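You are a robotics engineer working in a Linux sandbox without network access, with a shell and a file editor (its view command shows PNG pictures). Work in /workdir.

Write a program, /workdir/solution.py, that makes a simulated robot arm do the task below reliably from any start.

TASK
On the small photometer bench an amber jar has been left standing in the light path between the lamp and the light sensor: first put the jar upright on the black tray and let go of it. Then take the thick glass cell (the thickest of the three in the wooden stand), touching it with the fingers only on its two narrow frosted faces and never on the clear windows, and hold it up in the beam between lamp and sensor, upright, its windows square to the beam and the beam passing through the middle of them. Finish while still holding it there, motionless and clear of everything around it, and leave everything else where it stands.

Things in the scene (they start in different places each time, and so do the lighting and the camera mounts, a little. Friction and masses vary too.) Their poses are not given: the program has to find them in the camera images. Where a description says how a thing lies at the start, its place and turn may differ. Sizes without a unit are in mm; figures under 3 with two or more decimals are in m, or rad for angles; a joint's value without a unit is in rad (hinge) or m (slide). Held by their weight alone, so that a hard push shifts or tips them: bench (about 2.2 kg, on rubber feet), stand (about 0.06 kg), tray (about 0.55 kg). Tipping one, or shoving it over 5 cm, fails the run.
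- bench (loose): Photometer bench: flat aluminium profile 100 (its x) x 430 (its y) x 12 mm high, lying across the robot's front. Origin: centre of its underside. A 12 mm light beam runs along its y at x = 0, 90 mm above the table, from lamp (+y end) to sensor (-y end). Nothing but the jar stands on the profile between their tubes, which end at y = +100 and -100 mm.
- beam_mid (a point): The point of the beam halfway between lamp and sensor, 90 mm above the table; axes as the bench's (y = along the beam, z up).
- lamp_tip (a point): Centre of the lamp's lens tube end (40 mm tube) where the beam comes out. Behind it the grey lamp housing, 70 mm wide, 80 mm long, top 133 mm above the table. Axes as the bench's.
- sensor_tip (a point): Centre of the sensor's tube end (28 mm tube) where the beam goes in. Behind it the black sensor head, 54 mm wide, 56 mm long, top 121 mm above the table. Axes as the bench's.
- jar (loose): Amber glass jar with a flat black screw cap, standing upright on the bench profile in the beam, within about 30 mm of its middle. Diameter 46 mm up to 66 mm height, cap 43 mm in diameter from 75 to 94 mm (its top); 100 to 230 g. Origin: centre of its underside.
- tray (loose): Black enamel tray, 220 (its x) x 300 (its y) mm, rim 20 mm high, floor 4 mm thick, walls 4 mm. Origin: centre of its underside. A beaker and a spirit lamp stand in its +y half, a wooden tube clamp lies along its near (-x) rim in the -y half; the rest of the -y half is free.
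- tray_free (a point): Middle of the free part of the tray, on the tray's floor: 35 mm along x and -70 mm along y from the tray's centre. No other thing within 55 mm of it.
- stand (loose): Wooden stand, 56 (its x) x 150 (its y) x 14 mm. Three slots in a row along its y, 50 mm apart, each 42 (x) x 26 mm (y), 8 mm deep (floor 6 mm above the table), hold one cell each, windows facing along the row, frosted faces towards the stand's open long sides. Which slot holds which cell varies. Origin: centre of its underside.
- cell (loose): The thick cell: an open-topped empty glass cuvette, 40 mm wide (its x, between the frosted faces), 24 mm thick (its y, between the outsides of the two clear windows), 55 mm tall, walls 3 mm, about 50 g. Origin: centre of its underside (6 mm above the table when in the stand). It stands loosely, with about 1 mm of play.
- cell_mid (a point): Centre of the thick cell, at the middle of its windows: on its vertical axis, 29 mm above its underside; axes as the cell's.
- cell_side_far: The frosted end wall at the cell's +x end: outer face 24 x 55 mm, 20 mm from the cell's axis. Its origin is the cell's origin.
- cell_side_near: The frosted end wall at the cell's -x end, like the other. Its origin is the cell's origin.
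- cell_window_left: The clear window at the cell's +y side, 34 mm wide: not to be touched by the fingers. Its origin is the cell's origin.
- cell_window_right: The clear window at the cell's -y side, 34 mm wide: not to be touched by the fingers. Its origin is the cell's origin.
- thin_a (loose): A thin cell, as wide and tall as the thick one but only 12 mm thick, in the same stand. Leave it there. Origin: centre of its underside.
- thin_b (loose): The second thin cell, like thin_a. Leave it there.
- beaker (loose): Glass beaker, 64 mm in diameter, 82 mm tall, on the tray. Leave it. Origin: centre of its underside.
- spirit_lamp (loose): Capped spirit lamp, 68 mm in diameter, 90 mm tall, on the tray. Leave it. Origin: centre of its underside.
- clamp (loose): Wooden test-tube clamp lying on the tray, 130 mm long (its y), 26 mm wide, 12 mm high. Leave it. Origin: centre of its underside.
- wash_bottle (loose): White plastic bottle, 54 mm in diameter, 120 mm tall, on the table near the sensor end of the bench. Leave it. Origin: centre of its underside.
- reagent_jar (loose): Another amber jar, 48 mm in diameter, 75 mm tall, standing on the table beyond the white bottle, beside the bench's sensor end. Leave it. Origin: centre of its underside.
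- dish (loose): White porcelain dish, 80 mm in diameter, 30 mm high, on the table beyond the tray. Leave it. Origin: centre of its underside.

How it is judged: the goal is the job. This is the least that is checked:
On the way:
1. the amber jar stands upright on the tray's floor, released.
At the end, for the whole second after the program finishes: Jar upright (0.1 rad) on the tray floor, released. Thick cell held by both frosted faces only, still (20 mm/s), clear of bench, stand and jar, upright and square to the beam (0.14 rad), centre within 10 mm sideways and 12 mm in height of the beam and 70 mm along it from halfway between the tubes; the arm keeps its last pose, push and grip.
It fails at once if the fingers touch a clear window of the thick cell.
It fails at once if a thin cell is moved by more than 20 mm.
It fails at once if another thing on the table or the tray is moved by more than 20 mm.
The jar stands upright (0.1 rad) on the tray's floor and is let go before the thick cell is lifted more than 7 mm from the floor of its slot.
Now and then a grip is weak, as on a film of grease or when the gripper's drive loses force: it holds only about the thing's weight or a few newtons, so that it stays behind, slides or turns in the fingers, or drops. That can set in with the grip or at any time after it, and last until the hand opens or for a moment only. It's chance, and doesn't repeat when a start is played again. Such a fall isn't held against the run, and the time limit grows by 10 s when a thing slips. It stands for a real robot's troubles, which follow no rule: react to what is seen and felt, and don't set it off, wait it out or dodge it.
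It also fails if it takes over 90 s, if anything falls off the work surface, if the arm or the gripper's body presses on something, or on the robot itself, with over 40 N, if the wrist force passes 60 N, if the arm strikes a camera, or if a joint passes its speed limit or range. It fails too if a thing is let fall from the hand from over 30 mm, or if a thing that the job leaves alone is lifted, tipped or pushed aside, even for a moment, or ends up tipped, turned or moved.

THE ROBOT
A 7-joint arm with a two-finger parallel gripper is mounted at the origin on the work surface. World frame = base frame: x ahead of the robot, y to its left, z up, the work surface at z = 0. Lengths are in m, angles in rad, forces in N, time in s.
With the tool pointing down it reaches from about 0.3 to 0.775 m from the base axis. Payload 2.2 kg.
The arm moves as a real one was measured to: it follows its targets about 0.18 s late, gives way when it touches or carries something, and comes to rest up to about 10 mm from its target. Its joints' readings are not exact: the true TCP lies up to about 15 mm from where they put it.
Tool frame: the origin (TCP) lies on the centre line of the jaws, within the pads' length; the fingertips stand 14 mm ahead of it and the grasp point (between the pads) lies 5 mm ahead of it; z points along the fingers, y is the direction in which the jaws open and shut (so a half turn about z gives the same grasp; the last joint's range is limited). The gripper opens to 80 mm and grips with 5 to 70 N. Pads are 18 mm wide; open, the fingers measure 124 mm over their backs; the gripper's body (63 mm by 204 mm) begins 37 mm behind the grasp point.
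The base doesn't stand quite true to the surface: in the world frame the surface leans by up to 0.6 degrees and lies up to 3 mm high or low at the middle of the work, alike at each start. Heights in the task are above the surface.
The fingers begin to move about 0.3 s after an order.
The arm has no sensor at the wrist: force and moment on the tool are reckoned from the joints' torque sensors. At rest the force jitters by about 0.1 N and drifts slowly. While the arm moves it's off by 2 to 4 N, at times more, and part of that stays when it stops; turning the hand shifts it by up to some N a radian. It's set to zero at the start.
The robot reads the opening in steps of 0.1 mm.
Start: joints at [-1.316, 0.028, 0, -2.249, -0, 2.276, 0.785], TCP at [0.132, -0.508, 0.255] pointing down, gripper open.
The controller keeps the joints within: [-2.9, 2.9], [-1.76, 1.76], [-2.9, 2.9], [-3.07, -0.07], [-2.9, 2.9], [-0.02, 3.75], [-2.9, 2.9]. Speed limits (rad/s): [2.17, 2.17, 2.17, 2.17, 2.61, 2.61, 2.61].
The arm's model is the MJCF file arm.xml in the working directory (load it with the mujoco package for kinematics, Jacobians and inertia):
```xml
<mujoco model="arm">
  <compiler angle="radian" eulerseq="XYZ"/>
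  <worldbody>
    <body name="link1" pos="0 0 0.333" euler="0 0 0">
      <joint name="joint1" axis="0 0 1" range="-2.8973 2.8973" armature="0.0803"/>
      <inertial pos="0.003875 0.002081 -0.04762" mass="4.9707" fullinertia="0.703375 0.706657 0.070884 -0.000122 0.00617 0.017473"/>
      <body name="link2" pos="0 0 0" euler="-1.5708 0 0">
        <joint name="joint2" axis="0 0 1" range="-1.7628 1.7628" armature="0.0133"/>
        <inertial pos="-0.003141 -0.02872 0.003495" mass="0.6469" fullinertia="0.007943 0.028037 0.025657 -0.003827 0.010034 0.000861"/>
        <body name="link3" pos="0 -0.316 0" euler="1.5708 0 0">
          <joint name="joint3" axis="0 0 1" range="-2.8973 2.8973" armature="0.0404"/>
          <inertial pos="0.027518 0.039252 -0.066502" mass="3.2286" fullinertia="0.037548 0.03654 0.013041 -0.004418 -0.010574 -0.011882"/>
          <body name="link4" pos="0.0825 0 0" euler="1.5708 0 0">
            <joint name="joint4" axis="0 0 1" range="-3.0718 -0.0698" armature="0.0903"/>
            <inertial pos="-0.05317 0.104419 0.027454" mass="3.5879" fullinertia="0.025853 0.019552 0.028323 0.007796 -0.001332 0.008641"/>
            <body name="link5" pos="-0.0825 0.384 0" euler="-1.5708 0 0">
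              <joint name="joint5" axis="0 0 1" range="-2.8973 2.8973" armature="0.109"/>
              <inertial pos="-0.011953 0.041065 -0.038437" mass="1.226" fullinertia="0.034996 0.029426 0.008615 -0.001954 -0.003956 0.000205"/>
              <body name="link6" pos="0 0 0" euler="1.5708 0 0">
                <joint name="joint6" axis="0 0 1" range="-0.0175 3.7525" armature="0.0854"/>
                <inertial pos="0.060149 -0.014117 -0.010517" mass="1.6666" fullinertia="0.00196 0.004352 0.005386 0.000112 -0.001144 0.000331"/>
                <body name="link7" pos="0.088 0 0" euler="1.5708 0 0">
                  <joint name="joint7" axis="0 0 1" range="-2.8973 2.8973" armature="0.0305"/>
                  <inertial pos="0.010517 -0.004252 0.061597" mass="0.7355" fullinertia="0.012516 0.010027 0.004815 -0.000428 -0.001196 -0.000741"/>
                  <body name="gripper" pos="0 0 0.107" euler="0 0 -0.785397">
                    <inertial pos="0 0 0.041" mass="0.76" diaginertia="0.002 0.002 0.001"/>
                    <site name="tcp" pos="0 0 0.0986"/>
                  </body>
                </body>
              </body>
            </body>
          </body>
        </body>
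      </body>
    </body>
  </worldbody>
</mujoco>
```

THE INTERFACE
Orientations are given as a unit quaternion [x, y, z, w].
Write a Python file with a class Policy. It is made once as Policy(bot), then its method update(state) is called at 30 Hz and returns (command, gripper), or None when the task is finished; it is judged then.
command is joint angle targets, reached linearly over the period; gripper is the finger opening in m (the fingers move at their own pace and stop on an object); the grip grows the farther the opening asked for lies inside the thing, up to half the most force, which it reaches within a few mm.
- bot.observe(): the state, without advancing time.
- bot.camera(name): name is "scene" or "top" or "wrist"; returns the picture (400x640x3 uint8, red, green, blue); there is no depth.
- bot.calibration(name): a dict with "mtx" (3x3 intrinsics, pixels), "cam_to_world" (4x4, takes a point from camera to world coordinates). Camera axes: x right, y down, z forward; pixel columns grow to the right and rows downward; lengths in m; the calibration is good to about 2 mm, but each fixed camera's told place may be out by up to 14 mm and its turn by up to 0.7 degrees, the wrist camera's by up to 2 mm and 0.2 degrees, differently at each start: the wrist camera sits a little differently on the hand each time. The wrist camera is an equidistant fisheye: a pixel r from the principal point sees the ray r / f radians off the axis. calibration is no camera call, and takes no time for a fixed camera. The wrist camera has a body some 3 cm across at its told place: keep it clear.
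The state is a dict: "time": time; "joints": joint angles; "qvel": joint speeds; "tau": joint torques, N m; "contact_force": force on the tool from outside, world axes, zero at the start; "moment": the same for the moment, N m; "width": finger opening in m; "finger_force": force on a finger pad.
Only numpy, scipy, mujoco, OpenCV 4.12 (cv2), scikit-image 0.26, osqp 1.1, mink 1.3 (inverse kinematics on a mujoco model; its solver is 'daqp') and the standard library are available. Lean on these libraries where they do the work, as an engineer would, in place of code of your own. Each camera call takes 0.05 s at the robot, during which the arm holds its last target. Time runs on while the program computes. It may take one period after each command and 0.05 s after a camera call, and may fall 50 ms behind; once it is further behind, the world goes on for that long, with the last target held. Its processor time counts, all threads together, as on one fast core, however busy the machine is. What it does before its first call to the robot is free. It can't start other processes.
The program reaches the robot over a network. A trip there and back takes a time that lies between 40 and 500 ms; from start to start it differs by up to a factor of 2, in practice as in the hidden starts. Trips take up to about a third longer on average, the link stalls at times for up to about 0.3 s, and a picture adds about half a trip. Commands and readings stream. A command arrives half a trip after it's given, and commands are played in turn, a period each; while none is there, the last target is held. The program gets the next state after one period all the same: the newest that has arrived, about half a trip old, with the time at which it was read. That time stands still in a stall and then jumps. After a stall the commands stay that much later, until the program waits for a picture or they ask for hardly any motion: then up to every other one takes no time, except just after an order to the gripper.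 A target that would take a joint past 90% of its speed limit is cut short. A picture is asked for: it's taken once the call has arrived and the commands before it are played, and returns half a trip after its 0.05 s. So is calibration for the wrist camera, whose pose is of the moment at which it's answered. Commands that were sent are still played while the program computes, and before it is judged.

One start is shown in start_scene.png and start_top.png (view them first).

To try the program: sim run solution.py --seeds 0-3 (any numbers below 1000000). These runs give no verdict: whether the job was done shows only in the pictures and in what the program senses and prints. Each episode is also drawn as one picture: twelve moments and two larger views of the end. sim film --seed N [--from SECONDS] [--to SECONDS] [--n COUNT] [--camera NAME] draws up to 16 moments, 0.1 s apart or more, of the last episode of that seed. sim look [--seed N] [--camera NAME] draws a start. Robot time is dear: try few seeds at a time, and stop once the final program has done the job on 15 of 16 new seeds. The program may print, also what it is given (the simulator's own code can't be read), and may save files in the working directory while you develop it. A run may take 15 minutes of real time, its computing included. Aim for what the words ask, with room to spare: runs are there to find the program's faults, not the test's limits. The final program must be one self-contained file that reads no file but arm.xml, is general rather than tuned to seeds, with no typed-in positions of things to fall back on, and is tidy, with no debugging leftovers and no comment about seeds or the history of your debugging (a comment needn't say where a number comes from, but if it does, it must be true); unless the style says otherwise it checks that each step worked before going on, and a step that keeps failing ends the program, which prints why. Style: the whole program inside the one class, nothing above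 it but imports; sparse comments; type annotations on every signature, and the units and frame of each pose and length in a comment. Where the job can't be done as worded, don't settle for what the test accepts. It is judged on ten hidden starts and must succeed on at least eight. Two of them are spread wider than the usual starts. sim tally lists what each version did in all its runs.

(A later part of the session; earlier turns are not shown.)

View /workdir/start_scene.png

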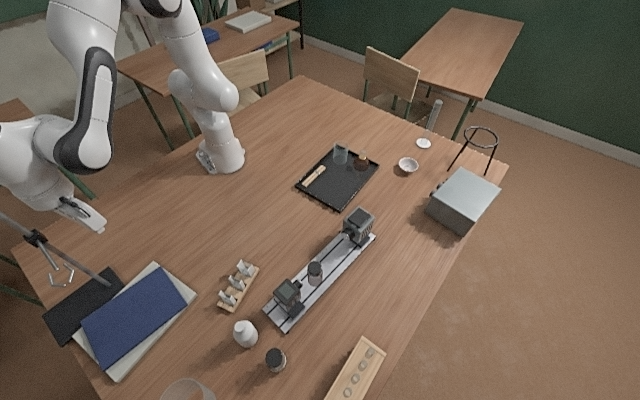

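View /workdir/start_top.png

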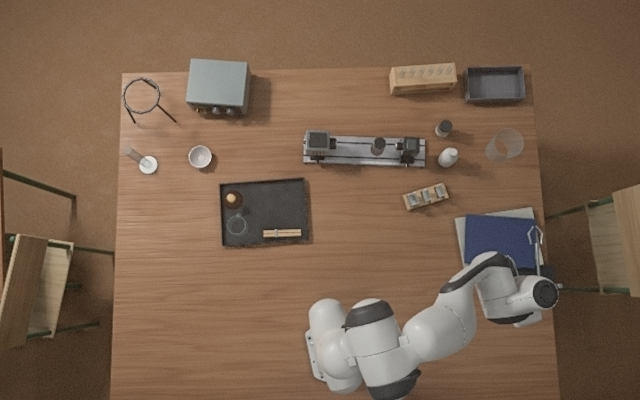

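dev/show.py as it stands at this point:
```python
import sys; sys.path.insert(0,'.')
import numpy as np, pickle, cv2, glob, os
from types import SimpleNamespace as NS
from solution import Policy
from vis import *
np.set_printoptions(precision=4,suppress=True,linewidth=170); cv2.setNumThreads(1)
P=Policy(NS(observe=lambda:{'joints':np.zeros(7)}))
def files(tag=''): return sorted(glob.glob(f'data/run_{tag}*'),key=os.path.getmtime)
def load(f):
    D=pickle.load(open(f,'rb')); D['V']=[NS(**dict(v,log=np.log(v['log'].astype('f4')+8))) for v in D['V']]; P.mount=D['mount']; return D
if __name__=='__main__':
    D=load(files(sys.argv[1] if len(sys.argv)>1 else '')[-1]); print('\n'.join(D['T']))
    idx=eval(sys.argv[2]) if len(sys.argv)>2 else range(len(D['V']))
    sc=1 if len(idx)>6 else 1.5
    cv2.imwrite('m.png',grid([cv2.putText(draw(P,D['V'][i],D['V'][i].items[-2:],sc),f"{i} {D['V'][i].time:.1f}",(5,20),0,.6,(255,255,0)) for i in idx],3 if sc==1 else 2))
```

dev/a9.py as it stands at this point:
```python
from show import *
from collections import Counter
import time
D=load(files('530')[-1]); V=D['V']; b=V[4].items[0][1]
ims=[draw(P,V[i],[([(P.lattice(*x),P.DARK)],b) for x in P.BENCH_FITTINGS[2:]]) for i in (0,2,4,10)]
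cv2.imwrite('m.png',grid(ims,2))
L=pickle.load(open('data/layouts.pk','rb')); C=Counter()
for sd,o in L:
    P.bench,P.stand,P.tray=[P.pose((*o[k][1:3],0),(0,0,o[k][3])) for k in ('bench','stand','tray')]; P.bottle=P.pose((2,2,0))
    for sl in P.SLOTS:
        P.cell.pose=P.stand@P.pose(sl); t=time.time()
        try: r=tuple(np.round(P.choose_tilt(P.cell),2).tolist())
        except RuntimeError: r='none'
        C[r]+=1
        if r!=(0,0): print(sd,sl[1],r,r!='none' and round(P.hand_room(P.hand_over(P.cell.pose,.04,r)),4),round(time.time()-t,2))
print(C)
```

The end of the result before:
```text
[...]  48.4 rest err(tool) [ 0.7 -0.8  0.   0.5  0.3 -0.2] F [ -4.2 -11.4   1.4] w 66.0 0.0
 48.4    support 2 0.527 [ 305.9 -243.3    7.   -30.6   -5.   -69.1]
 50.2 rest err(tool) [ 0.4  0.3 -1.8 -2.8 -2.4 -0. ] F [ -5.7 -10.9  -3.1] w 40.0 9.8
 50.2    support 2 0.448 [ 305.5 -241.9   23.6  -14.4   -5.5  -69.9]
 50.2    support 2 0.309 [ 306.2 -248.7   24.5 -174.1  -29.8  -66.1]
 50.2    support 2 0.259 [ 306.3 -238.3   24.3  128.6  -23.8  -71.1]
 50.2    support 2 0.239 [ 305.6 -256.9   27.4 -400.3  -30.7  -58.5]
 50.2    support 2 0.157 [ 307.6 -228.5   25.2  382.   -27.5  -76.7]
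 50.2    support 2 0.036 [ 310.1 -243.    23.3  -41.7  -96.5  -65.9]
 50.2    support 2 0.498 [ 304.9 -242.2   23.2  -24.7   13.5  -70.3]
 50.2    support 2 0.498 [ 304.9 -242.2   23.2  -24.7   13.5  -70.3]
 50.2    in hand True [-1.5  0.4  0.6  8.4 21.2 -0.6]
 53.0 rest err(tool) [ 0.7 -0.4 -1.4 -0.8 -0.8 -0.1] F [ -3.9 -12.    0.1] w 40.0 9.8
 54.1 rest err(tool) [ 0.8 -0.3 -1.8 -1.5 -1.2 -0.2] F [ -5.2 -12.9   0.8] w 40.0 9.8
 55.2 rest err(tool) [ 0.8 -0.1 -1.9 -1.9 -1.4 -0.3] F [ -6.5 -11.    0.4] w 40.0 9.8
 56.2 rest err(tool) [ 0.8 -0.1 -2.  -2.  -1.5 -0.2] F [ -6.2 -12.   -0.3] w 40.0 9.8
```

```bash
cd /workdir; cat > dev/a9.py <<'E'
from show import *
ims=[]
for tag,idx in (('515',(0,1,3,9,10,14)),('530',(2,)),('400',(2,10))):
    D=load(files(tag)[-1])
    for i in idx: v=D['V'][i]; ims.append(draw(P,v,v.items[:1],1))
cv2.imwrite('m.png',grid(ims,3))
E
python dev/a9.py
```

View /workdir/m.png

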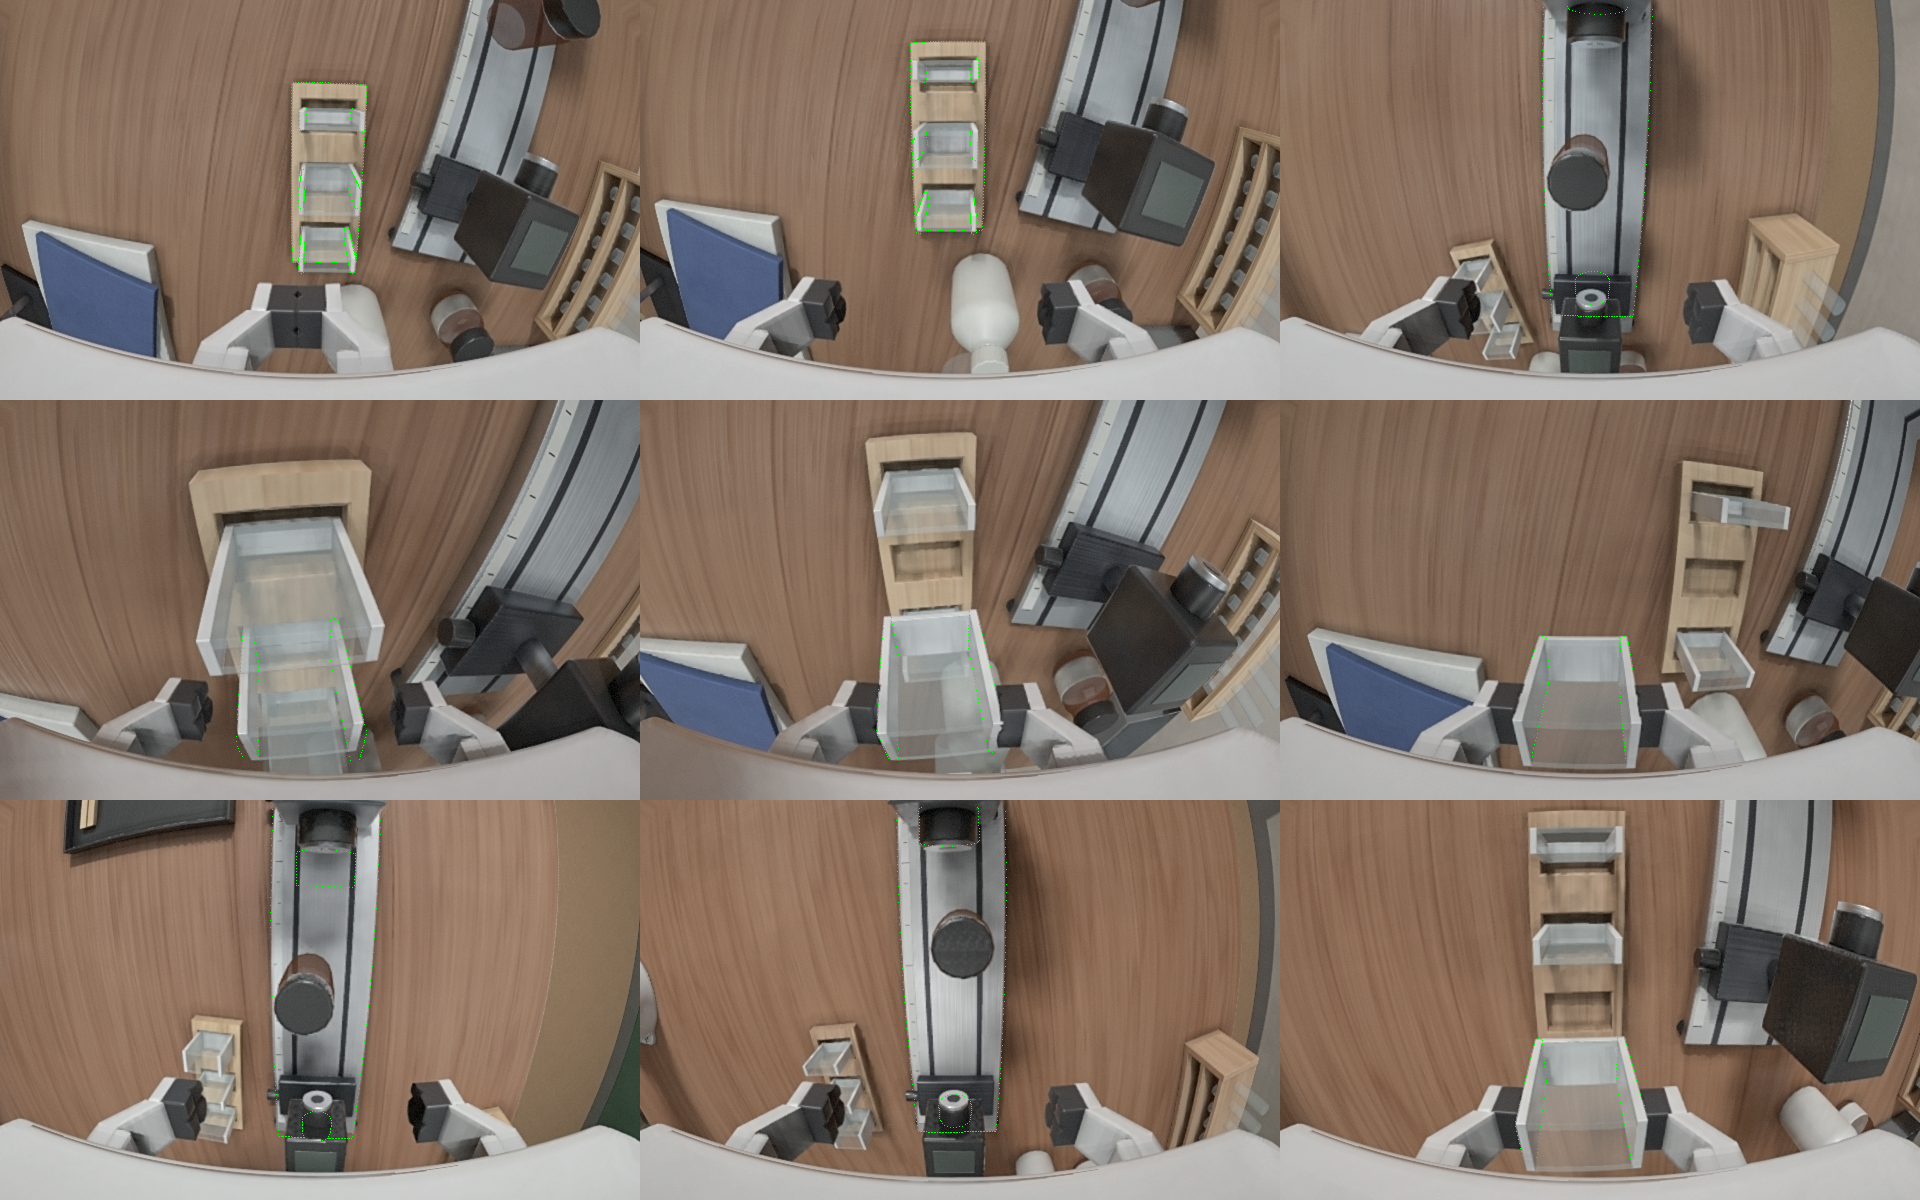

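```bash
cd /workdir; cat > dev/a10.py <<'E'
from show import *
from scipy.spatial.transform import Rotation as R
def s(T): return (np.r_[T[:3,3],R.from_matrix(T[:3,:3]).as_euler('xyz')]*1000).round(1)
def tube(r,a,b,c): return (P.cylinder(r,a,b)[:,[0,2,1]]+(0,0,.09),c)
slab=P.slab(P.BENCH,P.PALE); ends=[tube(.020,.103,.126,P.DARK),tube(.014,-.105,-.100,P.WHITE)]
UP=(.01,.01,.01,1e-4,1e-4,.05); ims=[]
def up(T,tray):
    u=tray@P.pose(turn=(0,0,P.yaw(T)-P.yaw(tray))); u[:3,3]=T[:3,3]; return u
A=P.frosted_walls(.024,(0,0,0)); floor=[(P.lattice((0,0,.0015),(.034,.024,.003)),P.WHITE)]
strips=[(P.lattice((x,.0119,.0275),(.003,.0002,.055)),P.WHITE) for x in (-.0185,.0185)]+[(P.lattice((x,0,.0549),(.003,.024,.0002)),P.WHITE) for x in (-.0185,.0185)]
body=[(P.lattice((0,0,.0275),(.040,.024,.055)),(-1.5,0,2))]
for f in files():
    D=load(f); V=D['V']
    if len(V)<5: continue
    i=[k for k,v in enumerate(V) if v.items and len(v.items[0][0])==3][0]; tray=V[i-1].items[0][1]; v=V[i]
    g=up(v.items[0][1],tray); p=P.fit(v,slab,g,(.01,1e-4,.01,1e-4,1e-4,.05)); p=P.search(v,ends,p,(0,.04),.001); p=P.fit(v,slab+ends,p,UP,(4,2))
    print(f,s(p),round(P.support(v,ends,p),2),round(P.support(v,slab+ends,p),2),'tray',s(tray)); ims.append(draw(P,v,[(slab+ends,p)],2)[:,480:780])
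    for k,v in enumerate(V):
        if v.items and len(v.items[0][0])==2 and len(v.items[0][0][0][0])==8 and v.items[0][1][2,2]>.99:
            g=up(v.items[0][1],tray); o=[]
            for M in (A,floor+A,strips,floor+strips):
                sp=(.003,.003,.003,1e-4,1e-4,.01) if v.width>.05 else (0.002, 0.004, 0.003, 0.06, 0.04, 0.005)
                p=P.fit(v,M,g,sp,(4,3,2)); e=s(p); o.append(f'{e[0]:6.1f}{e[1]:7.1f}{e[2]:5.1f}{e[3]:4.0f} {P.support(v,M,p):.2f}')
            print('  ',k,'H' if v.width<.05 else ' ',' | '.join(o))
cv2.imwrite('m.png',np.hstack(ims))
E
python dev/a10.py
```

View /workdir/m.png

```text
data/run_420_254_17808.pk [583.9 130.    8.7  -8.3  -9.6 169.3] 0.53 0.67 tray [324.3 372.5   3.6  -7.2 -10.5  52.1]
   7    432.1 -289.1 14.7  -3 0.67 |  432.1 -289.1 14.8  -3 0.60 |  432.1 -289.2 14.6  -3 0.66 |  432.1 -289.1 14.7  -3 0.48
   8    432.6 -288.1 14.1  -3 0.71 |  432.5 -288.2 14.2  -3 0.62 |  432.5 -288.2 14.1  -3 0.69 |  432.5 -288.3 14.1  -3 0.49
   9 H  431.9 -287.5 85.9  -5 0.65 |  431.9 -287.5 85.6  -3 0.58 |  431.6 -288.0 84.0 -20 0.76 |  431.5 -288.1 84.3 -22 0.51
   10 H  585.2  119.6 73.2 -20 0.49 |  585.1  119.9 73.1 -16 0.45 |  584.5  121.4 72.3  10 -0.05 |  584.7  120.6 74.2  -2 -0.03
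   11 H  585.5  119.6 71.5 -22 0.51 |  585.5  119.8 71.3 -16 0.47 |  585.0  120.9 68.4  -5 -0.10 |  585.2  120.1 71.7 -16 -0.07
   12 H  585.5  119.5 71.2 -23 0.51 |  585.5  119.7 71.0 -20 0.46 |  584.7  121.3 68.4   5 -0.09 |  585.2  120.0 71.7 -18 -0.07
data/run_530_179_18015.pk [666.8 -26.4  10.3 -16.8 -14.1 -55.2] 0.65 0.71 tray [486.7 278.7   1.1 -17.1 -13.8 -37.3]
   9    547.1 -103.2 13.1 -16 0.53 |  547.1 -103.1 13.0 -16 0.44 |  546.9 -103.0 13.4 -16 0.85 |  546.9 -102.9 13.3 -16 0.70
   10    546.8 -102.4 13.1 -16 0.50 |  546.9 -102.3 13.0 -16 0.48 |  546.8 -102.3 13.0 -16 0.85 |  546.8 -102.3 12.9 -16 0.74
   12    569.4  -35.8 13.7 -17 0.67 |  569.4  -35.6 13.3 -17 0.60 |  569.3  -36.1 12.9 -17 0.86 |  569.3  -36.0 12.6 -17 0.63
   13    569.4  -34.6 13.8 -17 0.52 |  569.4  -34.5 13.6 -17 0.49 |  569.3  -34.8 13.1 -17 0.88 |  569.3  -34.8 13.0 -17 0.71
   14    569.1  -33.8 13.0 -17 0.46 |  569.1  -33.7 12.9 -17 0.44 |  569.1  -33.9 12.7 -17 0.88 |  569.1  -33.9 12.7 -17 0.72
   15 H  569.2  -33.9 84.1 -18 0.55 |  569.2  -33.9 84.0 -16 0.61 |  569.1  -34.2 83.3 -18 0.94 |  569.1  -34.3 83.4 -22 0.83
   16 H  664.4  -35.6 72.2 -18 0.59 |  664.4  -35.6 72.2 -19 0.66 |  664.3  -35.7 71.9 -21 0.90 |  664.3  -35.8 71.9 -22 0.85
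   17 H  664.3  -35.7 69.3 -19 0.61 |  664.3  -35.7 69.4 -20 0.68 |  664.3  -35.8 69.1 -21 0.91 |  664.3  -35.9 69.1 -23 0.85
   18 H  664.3  -35.7 69.4 -18 0.61 |  664.4  -35.7 69.4 -20 0.68 |  664.3  -35.8 69.0 -21 0.91 |  664.3  -35.9 69.1 -22 0.85
data/run_400_189_18094.pk [ 554.9  -79.1   10.5   -2.4   -9.2 -166.9] 0.54 0.66 tray [401.1 417.4  -1.   -3.7  -8.8 -17.3]
   8    390.0 -272.7  9.1  -3 0.24 |  390.0 -272.6  9.0  -3 0.16 |  390.5 -274.1  7.3  -3 0.16 |  390.6 -273.3  7.3  -3 0.07
   9    390.6 -272.7 10.1  -3 0.25 |  390.6 -272.3  8.9  -3 0.21 |  390.7 -273.1  9.5  -3 0.17 |  390.8 -272.2  9.2  -3 0.08
   10    390.2 -272.6 10.1  -3 0.23 |  390.3 -271.8 10.0  -3 0.20 |  390.7 -272.6  9.3  -3 0.18 |  390.8 -271.9  9.6  -3 0.09
   12    395.2 -264.8  8.3   0 0.24 |  395.2 -264.8  8.3   0 0.18 |  394.3 -266.2  8.5   0 0.03 |  394.4 -265.9  8.2   0 0.01
   13    396.0 -243.7 14.4  -3 0.68 |  396.0 -243.8 14.6  -3 0.60 |  396.1 -244.2 13.8  -3 0.86 |  396.1 -244.2 13.9  -3 0.63
   14    396.7 -243.1 13.9  -3 0.63 |  396.7 -243.2 14.0  -3 0.57 |  396.7 -243.4 13.6  -3 0.84 |  396.7 -243.5 13.6  -3 0.66
   15    396.7 -243.2 13.8  -3 0.55 |  396.7 -243.3 14.0  -3 0.53 |  396.8 -243.4 13.5  -3 0.83 |  396.7 -243.5 13.7  -3 0.67
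   16 H  394.9 -242.9 73.7 -24 0.08 |  394.4 -242.7 73.9 -32 0.27 |  391.7 -242.0 74.7 -15 0.88 |  394.2 -242.2 74.8 -22 0.41
   17 H  549.6  -99.3 67.6 -13 0.10 |  549.4  -99.2 66.6 -22 0.23 |  548.3  -97.5 67.4  -8 0.46 |  549.2  -98.3 67.7 -23 0.32
   18 H  549.3 -100.2 66.5 -16 0.11 |  549.5  -99.2 66.5 -26 0.26 |  548.6  -97.3 67.3  -4 0.43 |  549.1  -98.4 67.5 -24 0.33
data/run_530_179_18356.pk [666.9 -26.   10.6 -16.1 -14.4 -55.1] 0.7 0.73 tray [486.7 278.7   1.1 -16.4 -14.1 -37.2]
   7    546.8 -105.3 14.1 -15 0.53 |  546.8 -105.2 13.9 -15 0.46 |  546.7 -105.5 13.2 -15 0.89 |  546.7 -105.5 13.2 -15 0.70
   8    546.7 -104.5 13.2 -15 0.53 |  546.7 -104.5 13.1 -15 0.50 |  546.6 -104.6 12.9 -15 0.88 |  546.6 -104.5 12.9 -15 0.74
   9 H  546.4 -104.4 82.6 -18 0.51 |  546.4 -104.4 82.5 -16 0.58 |  546.3 -104.7 81.7 -18 0.93 |  546.3 -104.8 81.8 -20 0.84
   10 H  663.6  -68.2 66.7  27 0.66 |  663.7  -68.0 66.2  30 0.72 |  663.6  -68.1 66.0  32 0.92 |  663.5  -68.1 66.0  30 0.84
   11 H  663.6  -68.2 66.7  27 0.66 |  663.6  -68.0 66.2  30 0.72 |  663.6  -68.1 66.0  32 0.92 |  663.6  -68.1 66.0  31 0.84
data/run_515_309_18462.pk [ 669.8 -168.3   14.1  -10.1  -12.1  -47.5] 0.66 0.72 tray [415.7 266.6   0.6 -11.5 -10.8  66.9]
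   8    537.9 -329.1 15.8 -13 0.54 |  537.8 -329.5 21.3 -13 0.42 |  538.0 -329.5 15.3 -13 0.86 |  538.0 -329.9 15.6 -13 0.64
   9    537.7 -328.8 20.5 -13 0.51 |  537.7 -328.7 21.3 -13 0.44 |  537.7 -329.0 18.6 -13 0.55 |  537.7 -329.0 21.0 -13 0.37
   10 H  536.6 -327.3 83.9 -19 0.47 |  536.6 -327.3 84.0 -19 0.54 |  536.6 -327.5 83.5 -16 0.89 |  536.6 -327.7 83.5 -20 0.82
   11    457.2 -368.5 11.6 -13 0.67 |  457.2 -368.9 12.1 -13 0.73 |  457.2 -369.0 10.5 -13 0.89 |  457.2 -369.3 11.0 -13 0.84
   12    457.6 -367.7 10.9 -13 0.60 |  457.7 -368.2 11.1 -13 0.67 |  457.7 -368.1 10.2 -13 0.91 |  457.7 -368.4 10.6 -13 0.86
   13    458.0 -367.1 10.2 -13 0.55 |  458.1 -367.3 10.4 -13 0.62 |  458.1 -367.3  9.8 -13 0.91 |  458.1 -367.6 10.0 -13 0.87
   14 H  457.0 -366.0 89.4 -11 0.29 |  456.9 -365.8 89.3  10 0.46 |  456.9 -366.5 88.1 -14 0.92 |  456.9 -366.7 88.1 -16 0.87
   15 H  457.0 -366.0 89.4 -12 0.29 |  456.9 -365.8 89.5  14 0.45 |  456.9 -366.5 88.0 -12 0.92 |  456.9 -366.8 88.0 -16 0.87
   16    447.9 -363.9 11.7 -14 0.66 |  447.9 -364.3 12.2 -14 0.72 |  447.9 -364.4 10.6 -14 0.89 |  447.9 -364.6 11.3 -14 0.84
   17    448.4 -363.1 10.8 -14 0.65 |  448.5 -363.4 11.2 -14 0.70 |  448.5 -363.4 10.2 -14 0.91 |  448.5 -363.7 10.6 -14 0.86
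   18    448.9 -362.3 10.2 -14 0.58 |  448.9 -362.6 10.4 -14 0.65 |  448.9 -362.6  9.8 -14 0.92 |  448.9 -362.9 10.0 -14 0.86
   19 H  447.8 -361.2 93.8 -16 0.29 |  447.9 -360.4 89.9  23 0.46 |  447.9 -361.5 88.0  -8 0.93 |  447.9 -361.8 88.0 -15 0.87
   20 H  447.8 -361.2 94.0 -16 0.31 |  447.8 -361.2 94.1 -15 0.20 |  447.9 -361.4 88.0  -7 0.93 |  447.9 -361.7 88.0 -14 0.86
   21    447.8 -364.4 12.0 -14 0.70 |  447.9 -364.7 12.4 -14 0.75 |  447.8 -364.8 10.9 -14 0.91 |  447.8 -365.1 11.4 -13 0.85
   22    448.2 -363.7 10.9 -14 0.66 |  448.3 -364.1 11.2 -13 0.71 |  448.3 -364.0 10.3 -13 0.91 |  448.3 -364.4 10.5 -13 0.86
   23    448.6 -363.0 10.2 -14 0.59 |  448.7 -363.3 10.4 -14 0.65 |  448.7 -363.3  9.7 -14 0.92 |  448.7 -363.6 10.0 -13 0.86
   24 H  447.8 -362.0 94.2 -10 0.31 |  447.7 -361.2 89.9  25 0.46 |  447.7 -362.2 88.0 -10 0.93 |  447.8 -362.5 88.1 -14 0.87
   25 H  447.7 -361.9 94.1 -14 0.32 |  447.7 -361.5 90.1   1 0.44 |  447.8 -362.2 88.2  -8 0.93 |  447.8 -362.5 88.1 -15 0.87
   26    448.9 -362.6 11.8 -14 0.75 |  449.0 -363.0 12.2 -14 0.79 |  449.0 -363.1 10.7 -14 0.90 |  449.0 -363.4 11.1 -14 0.83
data/run_400_189_18537.pk [ 555.4  -78.2   11.1  -15.3  -11.3 -166.9] 0.64 0.72 tray [401.4 420.9   1.1 -16.8  -8.9 -17.4]
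   7    396.0 -244.5 14.3 -16 0.58 |  396.0 -244.4 14.3 -16 0.50 |  396.0 -244.7 13.9 -16 0.86 |  396.0 -244.8 13.8 -16 0.64
   8    396.5 -243.6 13.6 -16 0.56 |  396.5 -243.6 13.6 -16 0.52 |  396.4 -243.8 13.4 -16 0.84 |  396.4 -243.8 13.3 -16 0.67
   9    396.5 -243.6 13.6 -16 0.58 |  396.5 -243.6 13.6 -16 0.52 |  396.5 -243.8 13.4 -16 0.84 |  396.4 -243.8 13.3 -16 0.66
   10 H  395.5 -242.6 82.0 -15 0.49 |  395.5 -242.6 82.1 -18 0.60 |  395.5 -242.8 81.5 -12 0.90 |  395.5 -243.0 81.6 -17 0.80
   11    305.0 -244.6  8.4 -16 0.59 |  305.0 -244.7  8.8 -16 0.67 |  304.9 -244.9  7.7 -16 0.92 |  304.9 -245.0  8.0 -16 0.86
   12    305.8 -243.6  7.8 -16 0.58 |  305.8 -243.7  8.0 -16 0.66 |  305.7 -244.0  7.2 -16 0.94 |  305.7 -244.0  7.3 -16 0.88
   13    306.1 -243.0  6.9 -16 0.56 |  306.1 -243.0  7.1 -16 0.64 |  306.1 -243.1  6.6 -16 0.93 |  306.1 -243.2  6.8 -16 0.86
   14    306.1 -243.0  6.9 -16 0.54 |  306.1 -243.0  7.1 -16 0.62 |  306.1 -243.2  6.7 -16 0.93 |  306.1 -243.2  6.8 -16 0.86
   15 H  305.5 -241.8 23.5  -9 0.43 |  305.5 -241.9 23.2 -15 0.56 |  305.5 -242.3 22.1  -9 0.90 |  305.4 -242.5 22.2 -20 0.85
```

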